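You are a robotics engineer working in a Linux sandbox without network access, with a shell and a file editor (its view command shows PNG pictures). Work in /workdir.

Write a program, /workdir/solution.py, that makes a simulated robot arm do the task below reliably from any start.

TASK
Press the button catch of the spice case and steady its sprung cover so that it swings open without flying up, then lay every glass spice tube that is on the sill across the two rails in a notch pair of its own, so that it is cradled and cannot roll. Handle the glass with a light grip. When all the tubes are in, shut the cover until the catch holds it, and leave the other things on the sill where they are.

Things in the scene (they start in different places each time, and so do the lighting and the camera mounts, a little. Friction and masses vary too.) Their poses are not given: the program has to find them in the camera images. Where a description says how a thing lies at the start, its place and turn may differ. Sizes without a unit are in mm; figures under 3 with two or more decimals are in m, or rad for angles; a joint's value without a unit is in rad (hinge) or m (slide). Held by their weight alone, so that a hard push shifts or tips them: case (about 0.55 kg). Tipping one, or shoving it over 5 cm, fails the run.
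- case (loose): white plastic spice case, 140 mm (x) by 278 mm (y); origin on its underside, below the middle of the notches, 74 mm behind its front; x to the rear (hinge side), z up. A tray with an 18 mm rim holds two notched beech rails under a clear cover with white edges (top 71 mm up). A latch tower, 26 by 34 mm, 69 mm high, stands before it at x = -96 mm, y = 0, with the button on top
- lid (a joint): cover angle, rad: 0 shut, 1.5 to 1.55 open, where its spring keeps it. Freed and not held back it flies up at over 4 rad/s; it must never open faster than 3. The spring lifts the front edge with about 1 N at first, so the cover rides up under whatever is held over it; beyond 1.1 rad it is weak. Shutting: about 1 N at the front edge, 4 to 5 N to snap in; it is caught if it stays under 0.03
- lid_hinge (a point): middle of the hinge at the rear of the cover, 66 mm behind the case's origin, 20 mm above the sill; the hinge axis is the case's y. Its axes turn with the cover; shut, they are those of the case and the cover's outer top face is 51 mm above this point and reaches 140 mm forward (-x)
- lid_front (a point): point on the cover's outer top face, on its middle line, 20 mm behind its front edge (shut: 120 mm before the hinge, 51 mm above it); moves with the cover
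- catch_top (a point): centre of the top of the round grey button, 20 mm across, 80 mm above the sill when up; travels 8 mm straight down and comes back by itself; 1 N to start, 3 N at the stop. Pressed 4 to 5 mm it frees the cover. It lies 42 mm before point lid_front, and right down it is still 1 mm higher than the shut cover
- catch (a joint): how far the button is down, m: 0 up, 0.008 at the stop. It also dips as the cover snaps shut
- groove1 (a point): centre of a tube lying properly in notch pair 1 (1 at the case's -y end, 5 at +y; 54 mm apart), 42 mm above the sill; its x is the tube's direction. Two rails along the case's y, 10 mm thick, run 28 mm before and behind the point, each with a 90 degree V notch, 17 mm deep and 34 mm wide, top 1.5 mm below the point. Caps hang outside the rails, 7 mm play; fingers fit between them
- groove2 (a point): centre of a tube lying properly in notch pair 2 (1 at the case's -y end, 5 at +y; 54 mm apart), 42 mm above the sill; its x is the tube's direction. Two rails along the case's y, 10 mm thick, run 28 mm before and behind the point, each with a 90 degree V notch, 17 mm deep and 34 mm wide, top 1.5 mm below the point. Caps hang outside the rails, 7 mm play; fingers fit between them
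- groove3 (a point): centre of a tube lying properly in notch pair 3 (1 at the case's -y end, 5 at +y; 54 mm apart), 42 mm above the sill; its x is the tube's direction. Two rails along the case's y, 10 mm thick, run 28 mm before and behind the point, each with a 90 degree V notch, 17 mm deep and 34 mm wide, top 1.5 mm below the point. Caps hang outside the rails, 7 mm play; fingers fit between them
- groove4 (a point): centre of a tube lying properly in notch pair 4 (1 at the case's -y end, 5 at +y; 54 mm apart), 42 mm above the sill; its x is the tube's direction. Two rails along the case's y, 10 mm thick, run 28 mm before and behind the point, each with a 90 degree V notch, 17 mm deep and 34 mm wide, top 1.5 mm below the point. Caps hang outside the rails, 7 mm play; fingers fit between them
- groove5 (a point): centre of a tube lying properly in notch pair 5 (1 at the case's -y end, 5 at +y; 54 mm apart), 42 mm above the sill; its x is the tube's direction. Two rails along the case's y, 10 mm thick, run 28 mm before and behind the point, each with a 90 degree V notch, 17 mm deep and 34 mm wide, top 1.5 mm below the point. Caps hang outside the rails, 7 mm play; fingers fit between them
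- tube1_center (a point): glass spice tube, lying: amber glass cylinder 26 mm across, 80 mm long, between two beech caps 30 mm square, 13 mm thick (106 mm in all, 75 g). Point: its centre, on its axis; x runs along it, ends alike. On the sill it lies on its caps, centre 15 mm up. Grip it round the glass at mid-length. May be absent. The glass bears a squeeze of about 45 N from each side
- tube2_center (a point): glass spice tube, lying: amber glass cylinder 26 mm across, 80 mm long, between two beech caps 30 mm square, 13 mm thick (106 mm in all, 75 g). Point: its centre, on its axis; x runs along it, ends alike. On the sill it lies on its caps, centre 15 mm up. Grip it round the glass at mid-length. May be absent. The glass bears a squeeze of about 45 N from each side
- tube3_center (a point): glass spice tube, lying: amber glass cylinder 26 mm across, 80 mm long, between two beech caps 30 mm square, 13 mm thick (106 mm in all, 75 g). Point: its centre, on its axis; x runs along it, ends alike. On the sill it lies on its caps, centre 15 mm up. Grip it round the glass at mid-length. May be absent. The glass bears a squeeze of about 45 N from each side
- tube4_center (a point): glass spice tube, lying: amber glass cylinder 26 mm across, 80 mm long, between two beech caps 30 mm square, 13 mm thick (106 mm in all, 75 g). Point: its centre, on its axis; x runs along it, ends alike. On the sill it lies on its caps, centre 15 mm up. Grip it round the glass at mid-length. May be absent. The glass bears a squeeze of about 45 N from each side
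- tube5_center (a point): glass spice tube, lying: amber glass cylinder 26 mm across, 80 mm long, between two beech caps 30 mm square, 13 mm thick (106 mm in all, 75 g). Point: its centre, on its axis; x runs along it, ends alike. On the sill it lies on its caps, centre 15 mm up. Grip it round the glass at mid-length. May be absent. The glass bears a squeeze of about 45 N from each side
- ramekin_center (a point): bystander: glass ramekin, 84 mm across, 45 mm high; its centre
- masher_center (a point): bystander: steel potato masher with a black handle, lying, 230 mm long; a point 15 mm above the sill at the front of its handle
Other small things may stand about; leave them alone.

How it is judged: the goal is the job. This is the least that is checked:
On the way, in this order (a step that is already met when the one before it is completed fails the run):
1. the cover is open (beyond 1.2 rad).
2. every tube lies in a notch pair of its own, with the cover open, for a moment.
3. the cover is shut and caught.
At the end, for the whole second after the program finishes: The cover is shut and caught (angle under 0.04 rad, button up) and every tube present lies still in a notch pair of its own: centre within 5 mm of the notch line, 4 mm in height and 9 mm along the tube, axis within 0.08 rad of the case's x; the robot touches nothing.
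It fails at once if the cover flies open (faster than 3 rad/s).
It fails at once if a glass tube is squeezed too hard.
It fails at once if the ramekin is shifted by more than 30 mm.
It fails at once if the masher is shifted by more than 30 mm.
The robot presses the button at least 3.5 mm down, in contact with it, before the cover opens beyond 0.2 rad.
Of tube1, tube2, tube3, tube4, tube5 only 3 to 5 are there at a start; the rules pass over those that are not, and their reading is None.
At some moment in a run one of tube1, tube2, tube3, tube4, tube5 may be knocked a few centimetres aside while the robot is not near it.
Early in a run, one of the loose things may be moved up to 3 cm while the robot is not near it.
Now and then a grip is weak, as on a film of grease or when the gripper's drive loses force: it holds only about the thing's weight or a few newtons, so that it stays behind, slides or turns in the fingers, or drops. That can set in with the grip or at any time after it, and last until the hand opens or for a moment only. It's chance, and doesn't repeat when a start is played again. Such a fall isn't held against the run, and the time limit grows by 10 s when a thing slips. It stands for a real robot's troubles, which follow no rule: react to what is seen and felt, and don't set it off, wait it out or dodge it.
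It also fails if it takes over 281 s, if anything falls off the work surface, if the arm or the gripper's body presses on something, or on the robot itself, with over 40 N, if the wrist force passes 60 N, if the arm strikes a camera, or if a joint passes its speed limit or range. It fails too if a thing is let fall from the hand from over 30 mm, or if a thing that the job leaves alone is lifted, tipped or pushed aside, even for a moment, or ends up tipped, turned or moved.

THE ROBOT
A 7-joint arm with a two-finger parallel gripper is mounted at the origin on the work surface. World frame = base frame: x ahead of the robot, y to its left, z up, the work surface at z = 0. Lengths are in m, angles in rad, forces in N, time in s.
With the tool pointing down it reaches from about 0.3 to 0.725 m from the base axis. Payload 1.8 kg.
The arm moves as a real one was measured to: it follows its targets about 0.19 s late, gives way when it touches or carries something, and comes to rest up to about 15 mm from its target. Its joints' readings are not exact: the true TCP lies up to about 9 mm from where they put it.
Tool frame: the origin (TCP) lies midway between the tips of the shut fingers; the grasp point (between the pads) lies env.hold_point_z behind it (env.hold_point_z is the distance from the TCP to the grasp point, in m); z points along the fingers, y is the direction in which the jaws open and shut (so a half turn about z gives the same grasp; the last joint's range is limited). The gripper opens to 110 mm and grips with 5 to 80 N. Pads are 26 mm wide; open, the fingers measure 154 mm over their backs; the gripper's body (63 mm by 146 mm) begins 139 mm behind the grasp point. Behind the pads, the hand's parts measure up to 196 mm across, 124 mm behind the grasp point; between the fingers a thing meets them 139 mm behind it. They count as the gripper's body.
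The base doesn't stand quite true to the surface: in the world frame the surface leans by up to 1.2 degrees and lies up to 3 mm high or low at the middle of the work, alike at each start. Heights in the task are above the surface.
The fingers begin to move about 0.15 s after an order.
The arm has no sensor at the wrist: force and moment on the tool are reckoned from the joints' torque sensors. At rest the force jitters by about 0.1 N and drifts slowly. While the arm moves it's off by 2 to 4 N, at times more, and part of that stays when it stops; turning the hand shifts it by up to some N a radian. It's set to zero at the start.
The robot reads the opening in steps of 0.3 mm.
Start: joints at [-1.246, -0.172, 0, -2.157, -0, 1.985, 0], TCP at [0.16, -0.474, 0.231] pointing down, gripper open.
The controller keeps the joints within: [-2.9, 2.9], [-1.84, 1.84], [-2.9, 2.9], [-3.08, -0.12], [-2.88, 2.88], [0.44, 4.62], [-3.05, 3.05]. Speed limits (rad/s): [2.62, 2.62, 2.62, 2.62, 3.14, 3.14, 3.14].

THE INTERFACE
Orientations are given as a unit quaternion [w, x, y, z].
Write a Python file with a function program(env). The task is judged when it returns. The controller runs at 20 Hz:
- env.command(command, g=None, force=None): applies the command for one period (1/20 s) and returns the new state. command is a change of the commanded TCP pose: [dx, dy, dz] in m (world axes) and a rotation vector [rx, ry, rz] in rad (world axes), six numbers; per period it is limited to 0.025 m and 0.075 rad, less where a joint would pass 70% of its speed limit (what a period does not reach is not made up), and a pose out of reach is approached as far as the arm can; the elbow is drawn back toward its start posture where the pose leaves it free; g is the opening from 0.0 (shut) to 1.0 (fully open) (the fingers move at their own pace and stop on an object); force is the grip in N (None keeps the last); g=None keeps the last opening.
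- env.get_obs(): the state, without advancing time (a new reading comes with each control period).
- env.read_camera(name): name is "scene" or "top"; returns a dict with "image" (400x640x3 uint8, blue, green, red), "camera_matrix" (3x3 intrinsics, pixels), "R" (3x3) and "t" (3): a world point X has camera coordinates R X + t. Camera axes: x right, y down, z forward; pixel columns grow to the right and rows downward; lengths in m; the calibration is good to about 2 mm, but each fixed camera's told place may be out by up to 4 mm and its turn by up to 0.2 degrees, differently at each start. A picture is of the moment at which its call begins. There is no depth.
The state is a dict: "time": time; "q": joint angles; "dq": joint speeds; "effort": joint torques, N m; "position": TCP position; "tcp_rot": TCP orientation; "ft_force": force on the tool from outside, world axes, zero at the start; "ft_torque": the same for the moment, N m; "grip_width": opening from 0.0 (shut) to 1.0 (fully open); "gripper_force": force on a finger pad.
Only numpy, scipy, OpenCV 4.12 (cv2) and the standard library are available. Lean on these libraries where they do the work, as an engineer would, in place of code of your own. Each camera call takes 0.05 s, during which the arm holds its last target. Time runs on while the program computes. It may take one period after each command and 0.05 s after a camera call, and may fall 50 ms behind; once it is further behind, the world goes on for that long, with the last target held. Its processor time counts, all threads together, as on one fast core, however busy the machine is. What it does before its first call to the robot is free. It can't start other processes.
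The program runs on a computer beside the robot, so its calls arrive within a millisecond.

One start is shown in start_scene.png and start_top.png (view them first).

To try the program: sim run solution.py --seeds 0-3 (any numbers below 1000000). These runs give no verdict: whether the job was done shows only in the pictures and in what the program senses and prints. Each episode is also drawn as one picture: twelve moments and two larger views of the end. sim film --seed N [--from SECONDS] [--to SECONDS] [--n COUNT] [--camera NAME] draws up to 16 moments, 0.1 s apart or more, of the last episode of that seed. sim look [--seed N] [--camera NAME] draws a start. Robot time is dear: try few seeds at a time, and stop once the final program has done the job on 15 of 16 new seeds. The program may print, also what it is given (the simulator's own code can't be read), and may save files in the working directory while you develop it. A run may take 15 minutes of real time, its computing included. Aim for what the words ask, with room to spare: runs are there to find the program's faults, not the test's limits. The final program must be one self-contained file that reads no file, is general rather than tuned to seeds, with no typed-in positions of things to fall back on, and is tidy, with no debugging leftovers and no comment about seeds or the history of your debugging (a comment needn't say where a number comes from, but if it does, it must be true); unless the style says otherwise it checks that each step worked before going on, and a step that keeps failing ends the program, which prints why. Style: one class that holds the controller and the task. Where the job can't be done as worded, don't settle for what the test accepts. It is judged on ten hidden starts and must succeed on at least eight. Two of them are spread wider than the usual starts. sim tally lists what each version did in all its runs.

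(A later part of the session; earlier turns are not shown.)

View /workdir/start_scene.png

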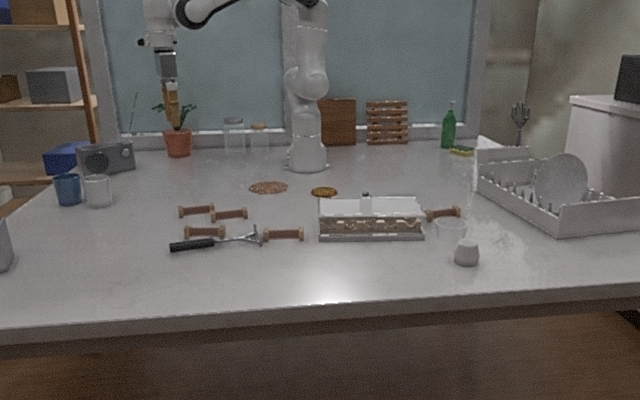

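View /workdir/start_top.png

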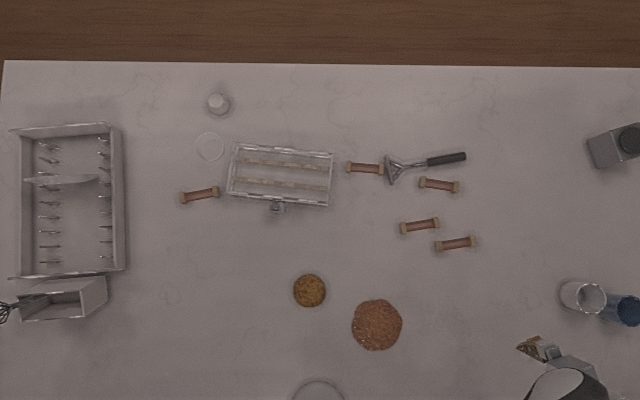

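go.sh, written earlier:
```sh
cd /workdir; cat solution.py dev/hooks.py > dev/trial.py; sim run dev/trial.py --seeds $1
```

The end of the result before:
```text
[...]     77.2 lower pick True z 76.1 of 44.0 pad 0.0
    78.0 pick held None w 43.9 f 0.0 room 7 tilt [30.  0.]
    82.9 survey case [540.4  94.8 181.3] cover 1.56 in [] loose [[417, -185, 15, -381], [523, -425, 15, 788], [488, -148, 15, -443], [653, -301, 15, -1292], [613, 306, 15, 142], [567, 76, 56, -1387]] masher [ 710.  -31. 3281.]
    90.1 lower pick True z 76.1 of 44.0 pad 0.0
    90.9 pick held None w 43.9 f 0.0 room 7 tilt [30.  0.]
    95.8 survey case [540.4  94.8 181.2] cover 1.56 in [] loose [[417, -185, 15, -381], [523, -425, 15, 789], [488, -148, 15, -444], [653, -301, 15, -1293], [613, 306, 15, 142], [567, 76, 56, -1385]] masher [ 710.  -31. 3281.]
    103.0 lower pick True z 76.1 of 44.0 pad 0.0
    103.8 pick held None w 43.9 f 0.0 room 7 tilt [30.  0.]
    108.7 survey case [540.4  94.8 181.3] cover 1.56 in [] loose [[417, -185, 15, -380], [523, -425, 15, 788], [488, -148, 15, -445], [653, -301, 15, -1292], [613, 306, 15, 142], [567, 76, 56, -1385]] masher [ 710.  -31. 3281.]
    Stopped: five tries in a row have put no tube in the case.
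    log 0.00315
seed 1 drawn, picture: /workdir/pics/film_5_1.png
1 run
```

```bash
cd /workdir; cat > dev/t3.py <<'E'
from off import *
D=pickle.load(open('data/run_%s.pkl'%sys.argv[1],'rb'));V=[v for v in D['views'] if v['why']=='look'];k=int(sys.argv[2])
top,sc=V[2*k],V[2*k+1];r=robot();r.errors=top['errors'];r.case=top['case'];r.filled=top['filled']
a,b=r.make_view('top',[top]),r.make_view('scene',[sc]);r.survey(a,b);print(r.cover,r.tubes)
def crop(v,im,f):
    u,w=(r.project(r.projection(v),to_sill(r.case,(.02,0,.07)))*f).astype(int);return im[w-55*f:w+55*f,u-75*f:u+75*f]
R=lambda im:cv2.resize(im,None,fx=4,fy=4,interpolation=cv2.INTER_CUBIC);g=lambda a:cv2.cvtColor(np.clip(a,0,255).astype(np.uint8),8)
cv2.imwrite('data/a.png',np.vstack([np.hstack([crop(v,R(cv2.convertScaleAbs(s['image'],alpha=1.3)),4),crop(v,draw(r,v,s['image'],4),4),crop(v,R(g(v.warm*400+50)),4)]) for v,s in((a,top),(b,sc))]+[np.pad(np.hstack([top['image'],sc['image']]),((0,0),(0,520),(0,0)))]))
E
python3 dev/t3.py 0.00315 1; sed -i "s/\[0\]$/['log']/" dev/pl.py; sim film --seed 1 --from 29 --to 41 --n 16
```

View /workdir/data/a.png

```text
1.56 [array([ 0.417, -0.185,  0.015, -0.381,  0.   , -0.   ]), array([ 0.523, -0.425,  0.015,  0.787,  0.   , -0.   ]), array([ 0.488, -0.148,  0.015, -0.445,  0.   , -0.   ]), array([ 0.653, -0.301,  0.015, -1.293,  0.   , -0.   ]), array([ 0.613,  0.306,  0.015,  0.142,  0.   , -0.   ]), array([ 0.567,  0.076,  0.056, -1.383,  0.   , -0.   ])]
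picture: /workdir/pics/part_0_1.png
```

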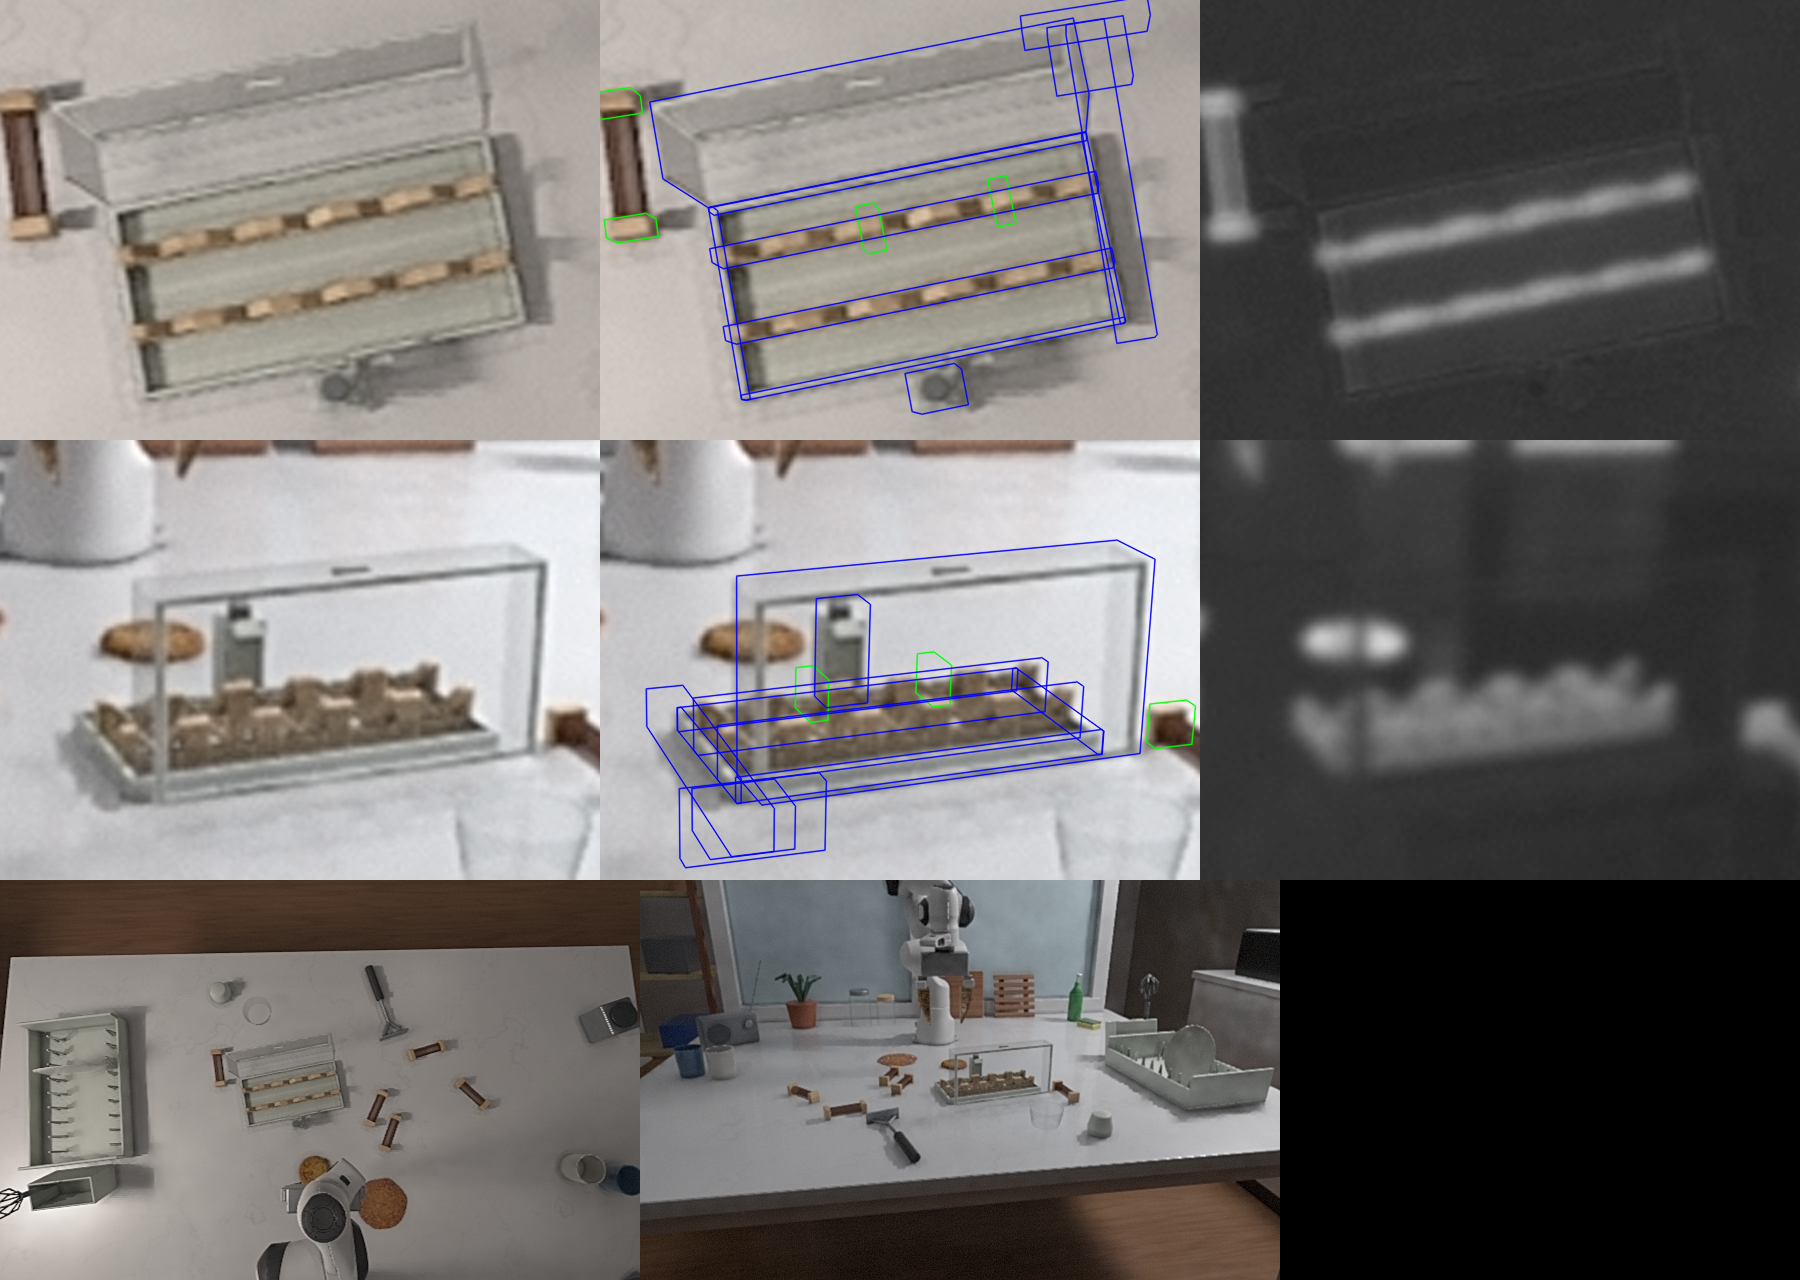

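```bash
cd /workdir; python3 - <<'E'
s=open('solution.py').read()
def rep(a,b):
    global s
    assert s.count(a)==1,a
    s=s.replace(a,b)
rep("""        amber = (warm - cv2.erode(warm, np.ones((21, 21))) > .05) & (cv2.blur(dark, (5, 5)) > .1)
""","""        # A tube's middle is amber, dark and, unlike a rail, as wide as this disc.
        tint = cv2.GaussianBlur(warm, (0, 0), .7)
        tint -= cv2.erode(tint, np.ones((21, 21)))
        core = cv2.erode(tint, cv2.getStructuringElement(cv2.MORPH_ELLIPSE, (9, 9)))
        amber = (tint > .05) & (core > .45 * tint) & (cv2.blur(dark, (5, 5)) > .1)
""")
rep("self.search([dark], [.03], pattern","self.search([dark], [.15], pattern")
rep("""        if not len(found) or found[0, 0] < .65:
            return None""","""        if not len(found) or found[0, 0] < .55:
            return None""")
open('solution.py','w').write(s)
E
OMP_NUM_THREADS=1 python3 dev/t1.py | cut -c1-65 | paste - - ; python3 dev/t3.py 0.00315 1;  python3 dev/pl.py 'data/run_0.00315*'; cat > dev/seg.py <<'E'
from off import *
D=pickle.load(open('data/run_%s.pkl'%sys.argv[1],'rb'));np.set_printoptions(precision=1)
for o in D['log'][::int(sys.argv[4])]:
    if float(sys.argv[2])<o['time']<float(sys.argv[3]):print('%.2f'%o['time'],o['tag'],o['rp'][:3]*1e3,'e',o['e'][:3]*1e3,'w %.1f pad %.2f'%(o['grip_width']*110,o['gripper_force']),o['ft_force'])
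E
python3 dev/seg.py 0.00315 30.5 40.5 3
```

View /workdir/data/a.png

View /workdir/pics/part_0_1.png

```text
2 0.23 0.02 case 0.96 mash 0.84 5 min 0.87 false 0.51 fit 0.08 0.	3 0.21 0.04 case 0.95 mash 0.84 5 min 0.85 false 0.46 fit 0.08 0.
4 0.23 0.02 case 0.91 mash 0.80 5 min 0.81 false 0.58 fit 0.13 0.	5 0.25 0.18 case 0.97 mash 0.83 5 min 0.88 false 0.54 fit 0.06 0.
6 0.16 0.01 case 0.94 mash 0.79 3 min 0.85 false 0.53 fit 0.07 0.	7 0.17 0.02 case 0.95 mash 0.84 3 min 0.85 false 0.53 fit 0.07 0.
8 0.18 0.01 case 0.95 mash 0.82 4 min 0.81 false 0.56 fit 0.07 0.	9 0.16 0.01 case 0.95 mash 0.83 3 min 0.87 false 0.57 fit 0.06 0.
10 0.16 0.01 case 0.95 mash 0.84 3 min 0.87 false 0.48 fit 0.06 0	11 0.19 0.02 case 0.95 mash 0.74 4 min 0.87 false 0.47 fit 0.09 0
12 0.27 0.01 case 0.96 mash 0.81 4 min 0.88 false 0.46 fit 0.05 0	13 0.19 0.18 case 0.96 mash 0.80 4 min 0.86 false 0.47 fit 0.07 0
14 0.16 0.01 case 0.95 mash 0.81 3 min 0.87 false 0.50 fit 0.07 0	15 0.24 0.01 case 0.96 mash 0.79 3 min 0.84 false 0.50 fit 0.08 0
16 0.28 0.02 case 0.96 mash 0.84 5 min 0.88 false 0.62 fit 0.05 0	17 0.20 0.01 case 0.93 mash 0.77 4 min 0.84 false 0.58 fit 0.08 0
18 0.23 0.02 case 0.94 mash 0.84 5 min 0.75 false 0.71 fit 0.06 0	19 0.19 0.01 case 0.93 mash 0.84 4 min 0.83 false 0.57 fit 0.06 0
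20 0.21 0.02 case 0.94 mash 0.63 5 min 0.81 false 0.50 fit 0.06 0	21 0.18 0.01 case 0.94 mash 0.82 3 min 0.87 false 0.57 fit 0.07 0
22 0.23 0.02 case 0.96 mash 0.82 5 min 0.85 false 0.56 fit 0.06 0	23 0.20 0.02 case 0.92 mash 0.84 5 min 0.87 false 0.47 fit 0.15 0
24 0.19 0.01 case 0.95 mash 0.84 4 min 0.83 false 0.53 fit 0.06 0	25 0.18 0.01 case 0.95 mash 0.80 3 min 0.88 false 0.51 fit 0.08 0
26 0.21 0.01 case 0.94 mash 0.74 4 min 0.83 false 0.61 fit 0.10 0	27 0.19 0.01 case 0.92 mash 0.84 4 min 0.80 false 0.65 fit 0.10 0
28 0.22 0.02 case 0.93 mash 0.82 5 min 0.80 false 0.57 fit 0.10 0	29 0.15 0.03 case 0.95 mash 0.79 3 min 0.85 false 0.53 fit 0.09 0
30 0.23 0.01 case 0.96 mash 0.83 4 min 0.90 false 0.52 fit 0.06 0	31 0.20 0.01 case 0.94 mash 0.85 4 min 0.81 false 0.56 fit 0.05 0
32 0.16 0.01 case 0.93 mash 0.84 3 min 0.81 false 0.52 fit 0.11 0	33 0.19 0.03 case 0.95 mash 0.81 4 min 0.83 false 0.63 fit 0.07 0
34 0.21 0.03 case 0.94 mash 0.80 5 min 0.85 false 0.54 fit 0.08 0	35 0.17 0.01 case 0.90 mash 0.75 3 min 0.80 false 0.60 fit 0.10 0
36 0.16 0.01 case 0.93 mash 0.79 3 min 0.86 false 0.54 fit 0.10 0	37 0.18 0.01 case 0.95 mash 0.84 3 min 0.82 false 0.55 fit 0.06 0
38 0.18 0.01 case 0.93 mash 0.80 3 min 0.78 false 0.58 fit 0.09 0	39 0.21 0.02 case 0.95 mash 0.84 5 min 0.85 false 0.60 fit 0.06 0
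40 0.14 0.01 case 0.97 mash 0.80 3 min 0.85 false 0.55 fit 0.10 0	41 0.18 0.01 case 0.90 mash 0.81 4 min 0.81 false 0.48 fit 0.16 0
42 0.22 0.02 case 0.95 mash 0.78 5 min 0.79 false 0.50 fit 0.05 0	43 0.17 0.01 case 0.94 mash 0.82 3 min 0.88 false 0.57 fit 0.09 0
44 0.17 0.01 case 0.96 mash 0.80 3 min 0.86 false 0.48 fit 0.05 0	45 0.18 0.01 case 0.93 mash 0.84 3 min 0.87 false 0.50 fit 0.09 0
46 0.16 0.01 case 0.95 mash 0.79 3 min 0.85 false 0.53 fit 0.09 0	47 0.20 0.01 case 0.96 mash 0.77 4 min 0.82 false 0.60 fit 0.07 0
48 0.17 0.01 case 0.94 mash 0.74 4 min 0.79 false 0.59 fit 0.09 0	49 0.21 0.02 case 0.94 mash 0.78 5 min 0.84 false 0.47 fit 0.08 0
50 0.20 0.02 case 0.94 mash 0.78 5 min 0.82 false 0.58 fit 0.08 0	51 0.18 0.01 case 0.93 mash 0.84 3 min 0.79 false 0.54 fit 0.06 0
52 0.17 0.01 case 0.95 mash 0.83 3 min 0.86 false 0.56 fit 0.06 0	53 0.24 0.02 case 0.94 mash 0.81 5 min 0.79 false 0.58 fit 0.08 0
54 0.18 0.03 case 0.94 mash 0.73 4 min 0.76 false 0.56 fit 0.08 0	55 0.17 0.01 case 0.94 mash 0.86 3 min 0.81 false 0.56 fit 0.06 0
56 0.22 0.02 case 0.94 mash 0.82 5 min 0.85 false 0.54 fit 0.10 0	57 0.19 0.01 case 0.94 mash 0.85 4 min 0.83 false 0.54 fit 0.08 0
58 0.24 0.01 case 0.97 mash 0.70 4 min 0.84 false 0.43 fit 0.06 0	59 0.22 0.02 case 0.93 mash 0.85 5 min 0.82 false 0.61 fit 0.10 0
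60 0.20 0.01 case 0.93 mash 0.81 4 min 0.83 false 0.62 fit 0.07 0	61 0.18 0.01 case 0.92 mash 0.83 3 min 0.86 false 0.58 fit 0.10 0
1.56 [array([ 0.417, -0.185,  0.015, -0.381,  0.   , -0.   ]), array([ 0.523, -0.425,  0.015,  0.787,  0.   , -0.   ]), array([ 0.488, -0.148,  0.015, -0.445,  0.   , -0.   ]), array([ 0.653, -0.301,  0.015, -1.293,  0.   , -0.   ]), array([ 0.613,  0.306,  0.015,  0.142,  0.   , -0.   ])]
30.58 wai [465.2  82.9  89. ] e [ 0.5 -0.2  0.3] w 40.0 pad 0.00 [0.8 1.8 1.3]
30.73 set [465.2  82.9  89. ] e [0.5 0.2 0.7] w 40.0 pad 0.00 [0.5 2.3 1. ]
30.88 low [465.2  82.9  88. ] e [0.4 0.7 0.7] w 40.0 pad 0.00 [0.7 1.9 1.3]
31.03 low [465.2  82.9  86.5] e [0.2 0.  0.1] w 40.0 pad 0.00 [0.2 0.9 0.2]
31.18 low [465.2  82.9  85. ] e [-0.8 -0.2 -1.3] w 40.0 pad 0.00 [-0.2  1.3  0.5]
31.33 low [465.2  82.9  83.5] e [-0.3  0.4 -1. ] w 40.0 pad 0.00 [-0.3  0.2  0.5]
31.48 low [465.2  82.9  82. ] e [-0.3 -0.  -0.4] w 40.0 pad 0.00 [-0.3 -0.2  1.4]
31.63 low [465.2  82.9  80.5] e [-0.4 -0.2 -0.4] w 40.0 pad 0.00 [-0.8  0.2  2.1]
31.78 low [465.2  82.9  79. ] e [-0.3  0.3 -0.3] w 40.0 pad 0.00 [-1.   0.7  1.2]
31.93 low [465.2  82.9  77.5] e [ 0.   0.3 -0.3] w 40.0 pad 0.68 [-1.2  0.4  2.6]
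32.08 low [465.2  82.9  76. ] e [-0.1  0.3 -1.2] w 40.0 pad 0.73 [-1.6  0.4  2.8]
32.23 low [465.2  82.9  74.5] e [-0.1  0.2 -1.6] w 40.0 pad 1.07 [-1.5 -0.1  3.9]
32.38 low [465.2  82.9  73. ] e [-0.1  0.2 -1.2] w 40.0 pad 0.87 [-1.6  0.4  3.5]
32.53 low [465.2  82.9  71.5] e [-0.1  0.2 -0.9] w 40.0 pad 1.81 [-2.8  0.2  5.5]
32.68 low [465.2  82.9  70. ] e [-0.   0.2 -1.3] w 40.0 pad 1.92 [-2.9 -0.1  6.1]
32.83 low [465.2  82.9  68.5] e [ 0.   0.2 -2.3] w 40.0 pad 2.14 [-2.8  0.1  6.1]
32.98 ope [465.2  82.7  71.5] e [0. 0. 0.] w 40.0 pad 3.66 [-3.7 -0.6  9.9]
33.13 ope [465.2  82.7  71.8] e [-0.2  0.1 -0.3] w 40.0 pad 2.08 [-3.8 -0.7  4.9]
33.28 ope [465.2  82.7  72.5] e [-0.5  0.  -1.1] w 40.0 pad 1.97 [-3.2 -0.   5.1]
33.43 ope [465.2  82.7  73.4] e [-1.4 -0.1 -0.1] w 40.0 pad 2.52 [-3.7  0.1  5.4]
33.58 ope [465.1  82.6  74.4] e [-1.9 -0.2  0.2] w 40.0 pad 1.87 [-3.7 -0.   4. ]
33.73 ope [465.   82.6  75.2] e [-2.7 -0.4  0. ] w 40.0 pad 2.39 [-2.1 -0.4  4.3]
33.88 ope [464.9  82.6  75.8] e [-2.5 -0.5 -0.4] w 40.0 pad 1.71 [-1.4 -0.3  2.1]
34.03 ope [464.8  82.6  76. ] e [-2.2 -0.5 -1.1] w 40.0 pad 1.64 [ 1.  -1.   1.7]
34.18 mov [466.2  82.9  77.3] e [-1.8 -0.6 -2. ] w 40.0 pad 1.52 [ 0.9 -0.6  1.8]
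34.33 mov [469.7  83.6  80.3] e [-1.2 -0.6 -2.2] w 40.0 pad 1.57 [-0.7 -1.3  2.5]
34.48 mov [473.1  84.3  83.3] e [ 1.4 -0.1 -0.5] w 40.0 pad 1.35 [-1.7 -2.2  2. ]
34.63 mov [474.5  84.5  84.5] e [ 3.1 -0.1 -0.3] w 40.0 pad 1.32 [-3.3 -0.9  3.4]
34.78 ope [474.7  84.6  84.9] e [ 3.3 -0.3 -0.5] w 40.0 pad 0.82 [-3.2 -1.   1.2]
34.93 ope [475.5  84.7  86.2] e [ 2.  -0.7 -0. ] w 40.0 pad 1.32 [-3.6 -1.1  2.7]
35.08 ope [476.7  85.   88.2] e [ 2.4 -0.6  0.8] w 40.0 pad 0.79 [-3.3 -0.3  1.7]
35.23 ope [478.   85.2  90.8] e [ 1.6 -0.7  0.6] w 40.0 pad 0.80 [-3.3  0.4  1.8]
35.38 ope [478.1  85.2  93.8] e [ 1.4 -0.7  0.8] w 40.7 pad 0.80 [-3.8 -0.3  1. ]
35.53 ope [478.3  85.2  97.2] e [-0.  -0.8  1.5] w 45.2 pad 0.78 [-3.8 -0.4  1. ]
35.68 ope [478.8  85.3 101. ] e [-0.4 -0.8  2.6] w 50.8 pad 0.70 [-2.9  0.2  0.5]
35.83 ope [479.6  85.5 105.1] e [-0.6 -0.8  2.3] w 57.3 pad 0.51 [-2.4  1.3  0.3]
35.98 ope [480.7  85.7 109.3] e [-1.4 -0.9  1.2] w 64.8 pad 0.43 [-1.9  0.6  1. ]
36.13 ope [482.2  86.  113.6] e [-1.5 -0.8  0.9] w 72.9 pad 0.37 [-1.6  0.2 -0.5]
36.28 ope [484.2  86.3 117.7] e [-1.2 -0.7  0.8] w 81.7 pad 0.27 [-1.9  0.9 -0.5]
36.43 ope [487.9  87.  121.8] e [-0.8 -0.6  0.7] w 91.1 pad 0.24 [-1.5 -0.3 -0.7]
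36.58 ope [495.7  88.4 126.3] e [-0.6 -0.4  0.6] w 99.3 pad 0.22 [-1.  -0.5 -1.9]
36.73 ope [503.9  89.9 130.3] e [ 2.2  0.2 -0.4] w 99.9 pad 0.19 [-2.2 -0.6  0. ]
36.88 ope [512.5  91.5 133.8] e [ 2.5  0.4 -2.1] w 99.9 pad 0.19 [-3.6 -1.2  0.1]
37.03 ope [521.4  93.1 136.7] e [ 2.4  0.4 -1.7] w 99.9 pad 0.38 [-2.3 -1.2  1.4]
37.18 ope [530.4  94.8 138.8] e [ 1.6  0.3 -1.9] w 99.9 pad 0.31 [-2.5  0.2  0.3]
37.33 ope [539.4  96.4 140.3] e [ 1.2  0.3 -1.9] w 99.9 pad 0.32 [-2.6 -0.1  0.9]
37.48 ope [548.2  98.  141.2] e [ 0.8  0.3 -1.4] w 99.9 pad 0.29 [-2.3  0.1  0.6]
37.63 ope [556.7  99.6 141.4] e [ 0.5  0.3 -0.8] w 99.9 pad 0.25 [-1.9  0.   0.8]
37.78 ope [564.7 101.  141.1] e [ 0.2  0.3 -0.4] w 99.9 pad 0.22 [-2.2 -0.   1.5]
37.93 ope [572.2 102.4 140.3] e [-0.1  0.3 -0.1] w 99.9 pad 0.18 [-2.5  1.   1.3]
38.08 ope [581.  104.  139.7] e [-0.5  0.3  0.1] w 99.9 pad 0.15 [-2.4  0.2  0.7]
38.23 ope [589.  105.5 138.6] e [0.7 0.5 0.5] w 99.9 pad 0.04 [-1.6  0.1  0.2]
38.38 ope [595.9 106.7 137.2] e [0.4 0.5 0.5] w 99.9 pad 0.02 [-1.4 -1.8  0.4]
38.53 ope [601.8 107.8 135.8] e [-0.3  0.5  0.8] w 99.9 pad 0.04 [-2.6 -0.1  1. ]
38.68 ope [606.6 108.7 134.4] e [-0.5  0.5  0.9] w 99.9 pad 0.01 [-2.3  0.4  1.4]
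38.83 ope [610.3 109.4 133.2] e [-1.2  0.4  0.6] w 99.9 pad 0.00 [-2.3  0.3  1.3]
38.98 ope [612.8 109.8 132.3] e [-1.7  0.4  0.6] w 99.9 pad 0.00 [-1.6 -0.3  1.3]
39.13 ope [614.2 110.1 131.8] e [-1.7  0.4  0.7] w 99.9 pad 0.00 [-2.2  0.7  1.7]
39.28 wai [614.5 110.1 131.7] e [-1.1  0.5  0.8] w 99.9 pad 0.00 [-2.6  0.6  1.7]
39.43 wai [614.5 110.1 131.7] e [-0.5  0.6  0.7] w 99.9 pad 0.00 [-2.2  0.7  1.8]
39.58 mov [614.5 110.1 132.3] e [-0.4  0.5  0.7] w 99.9 pad 0.00 [-2.3  0.5  1.9]
39.73 mov [614.5 110.1 140.9] e [-0.3  0.5  0.7] w 99.9 pad 0.00 [-1.8  1.1  0.6]
39.88 mov [614.5 110.1 157.5] e [0.8 0.7 4.3] w 99.9 pad 0.00 [-3.1  0.2 -1.5]
40.03 mov [614.5 110.1 177.7] e [-2.5  0.   6.3] w 99.9 pad 0.00 [ 0.  -0.2 -2.1]
40.18 mov [614.5 110.1 196. ] e [-2.7 -0.   5. ] w 99.9 pad 0.00 [-0.8 -0.  -0.7]
40.33 mov [614.5 110.1 207.6] e [-1.9  0.1  2. ] w 99.9 pad 0.00 [-1.9  0.4 -1.2]
40.48 mov [613.8 110.  210. ] e [-0.6  0.4 -0.6] w 99.9 pad 0.00 [-1.3  0.4 -0.1]
```

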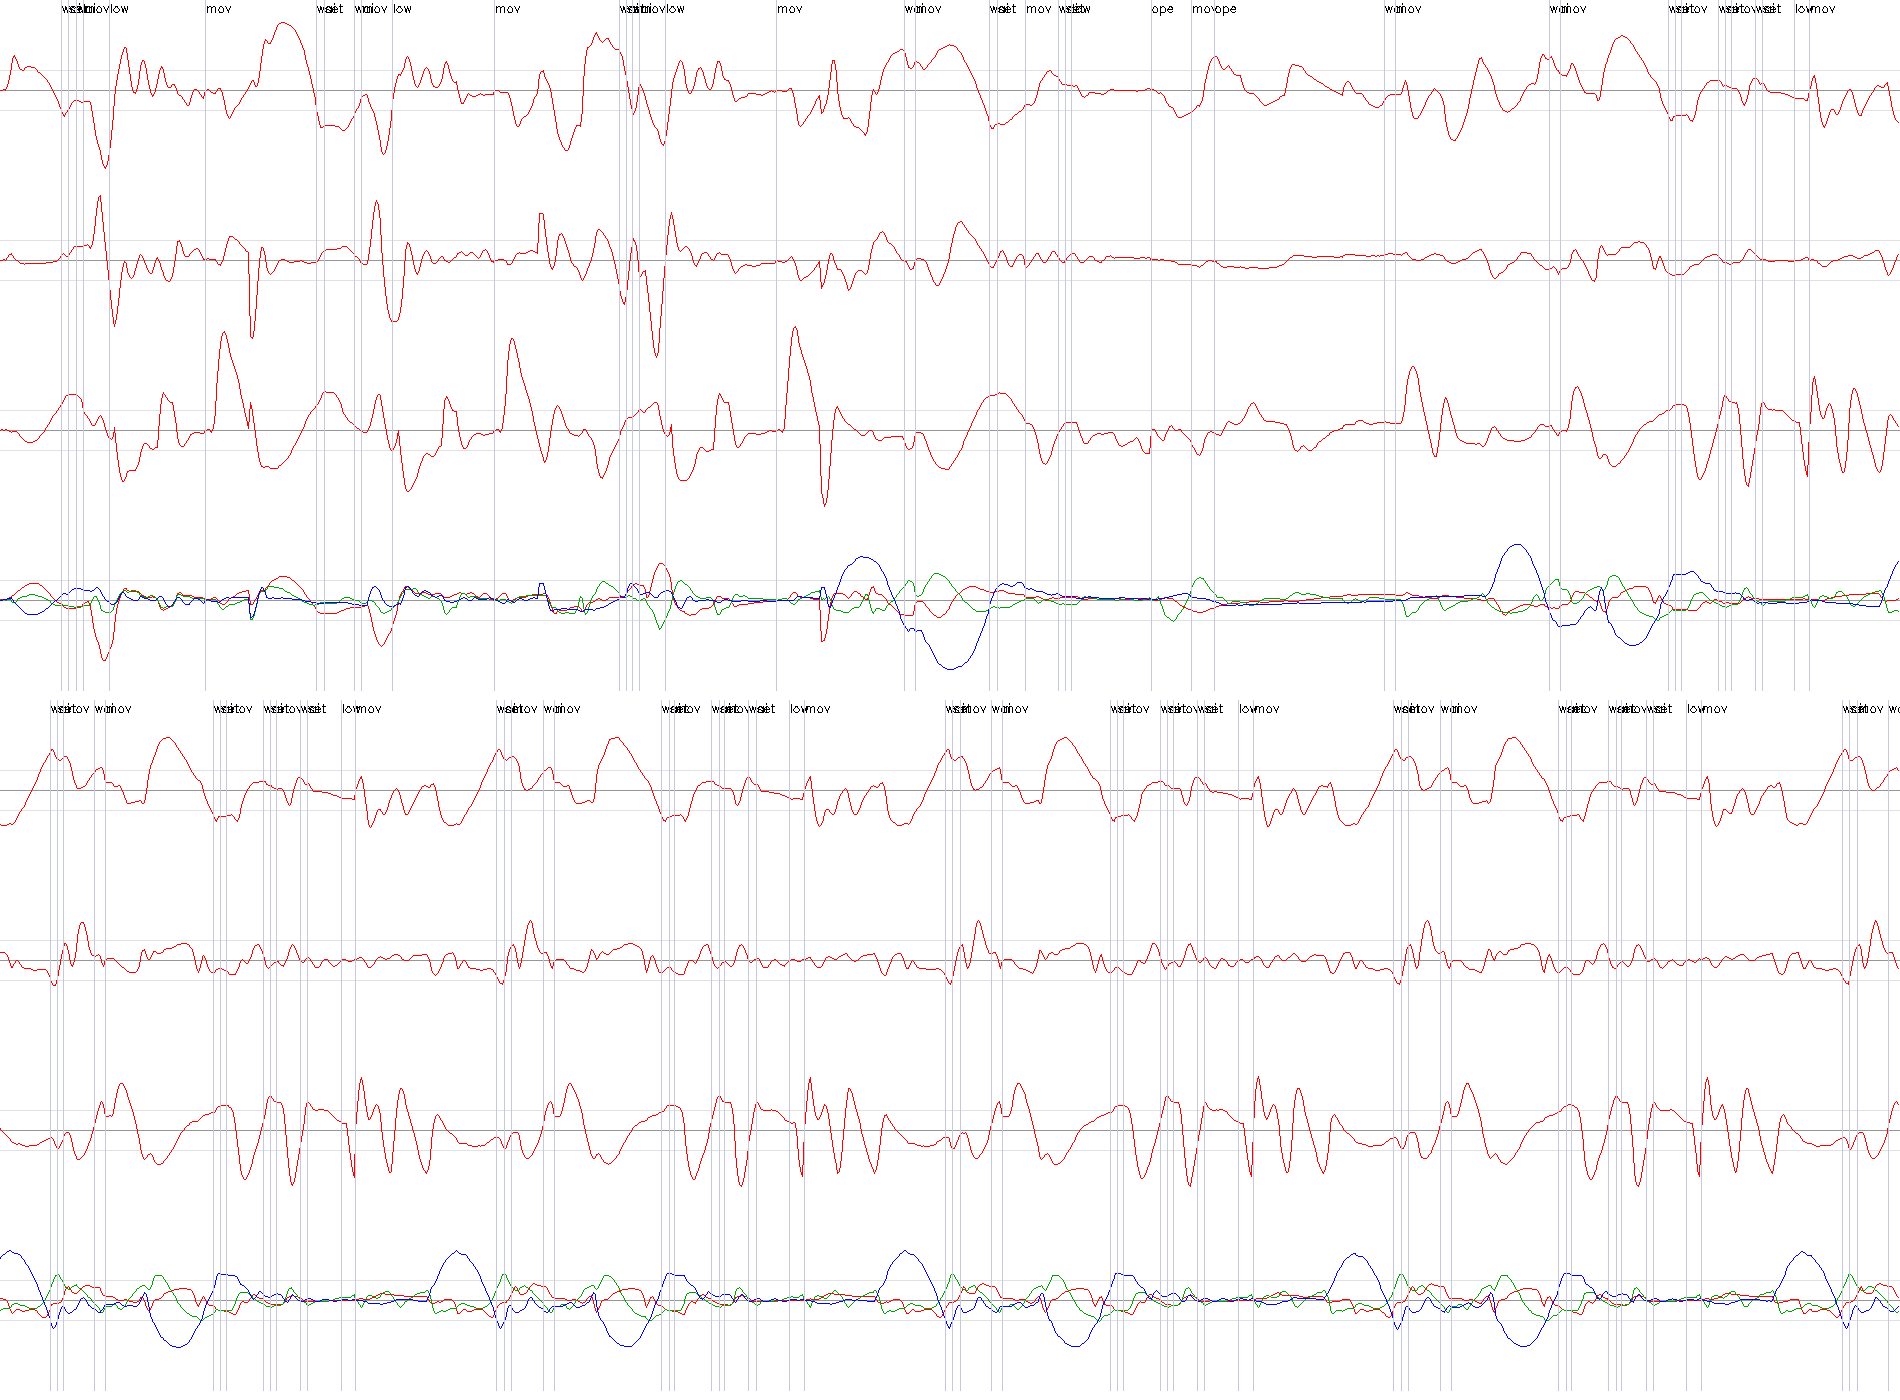

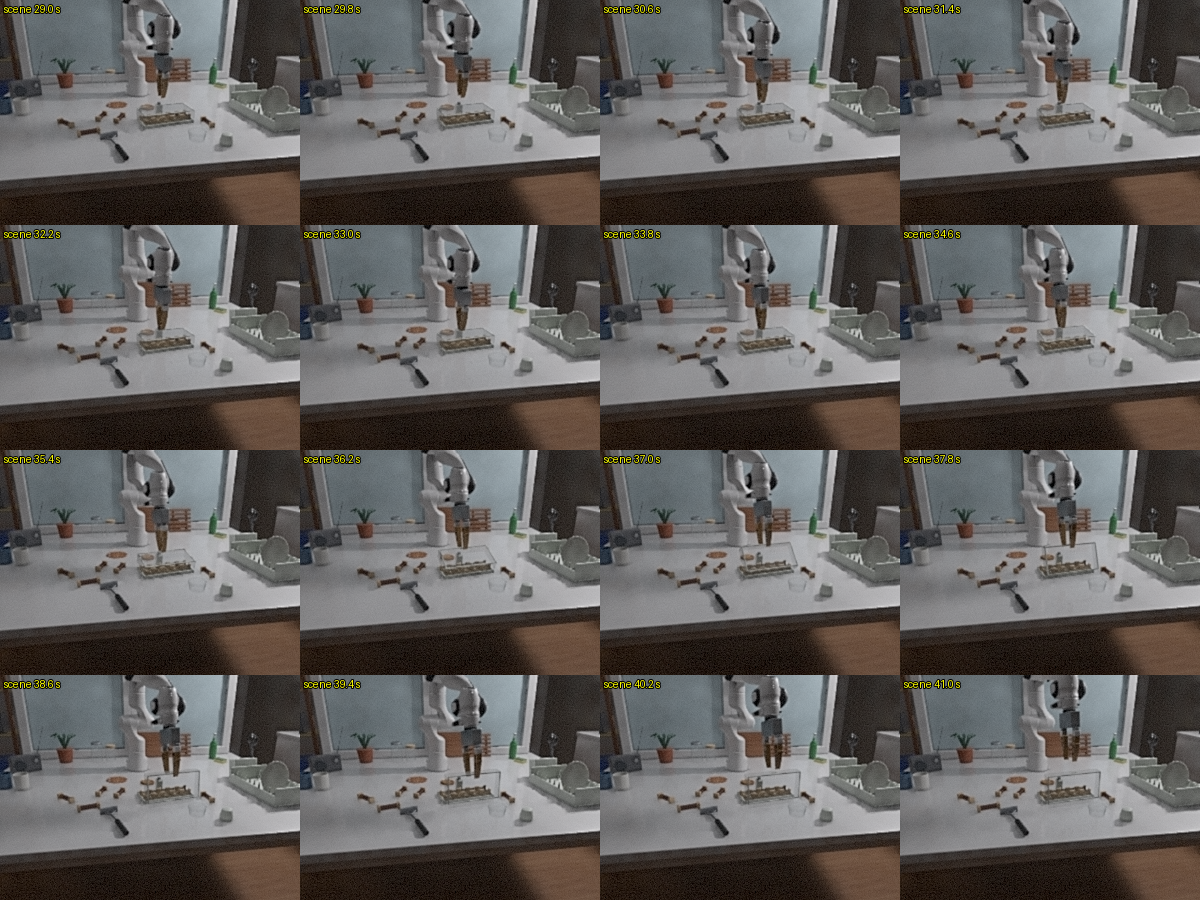

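```bash
cd /workdir; sh dev/go.sh 1
```

```text
seed 1: ran (27.31 s, 0.36 s of it while the program computed)
  peaks (forces smoothed over 0.04 s; joint_speed as a share of its limit): {'wrist_N': 6.27, 'joint_speed': 0.42}
  printed:
    0.3 survey case [536.2 100.8 180.6] cover 0.00 in [] loose [[446, -241, 15, -379], [520, -420, 15, 786], [485, -143, 15, -445], [650, -296, 15, -1293], [610, 310, 15, 145]] masher [ 699. -210.  349.]
    3.0 sight_fingers False
    4.4 sight_fingers False
    7.8 lower calibrate True z 2.9 of -20.0 pad 3.7
    12.1 sight_fingers False
    13.5 sight_fingers False
    17.2 lower calibrate True z 1.7 of -20.0 pad 3.2
    24.8 lower calibrate True z -3.2 of -20.0 pad 2.6
    Stopped: the hand could not be calibrated against the camera and the sill.
    log 0.00315
seed 1 drawn, picture: /workdir/pics/film_6_1.png
1 run
```

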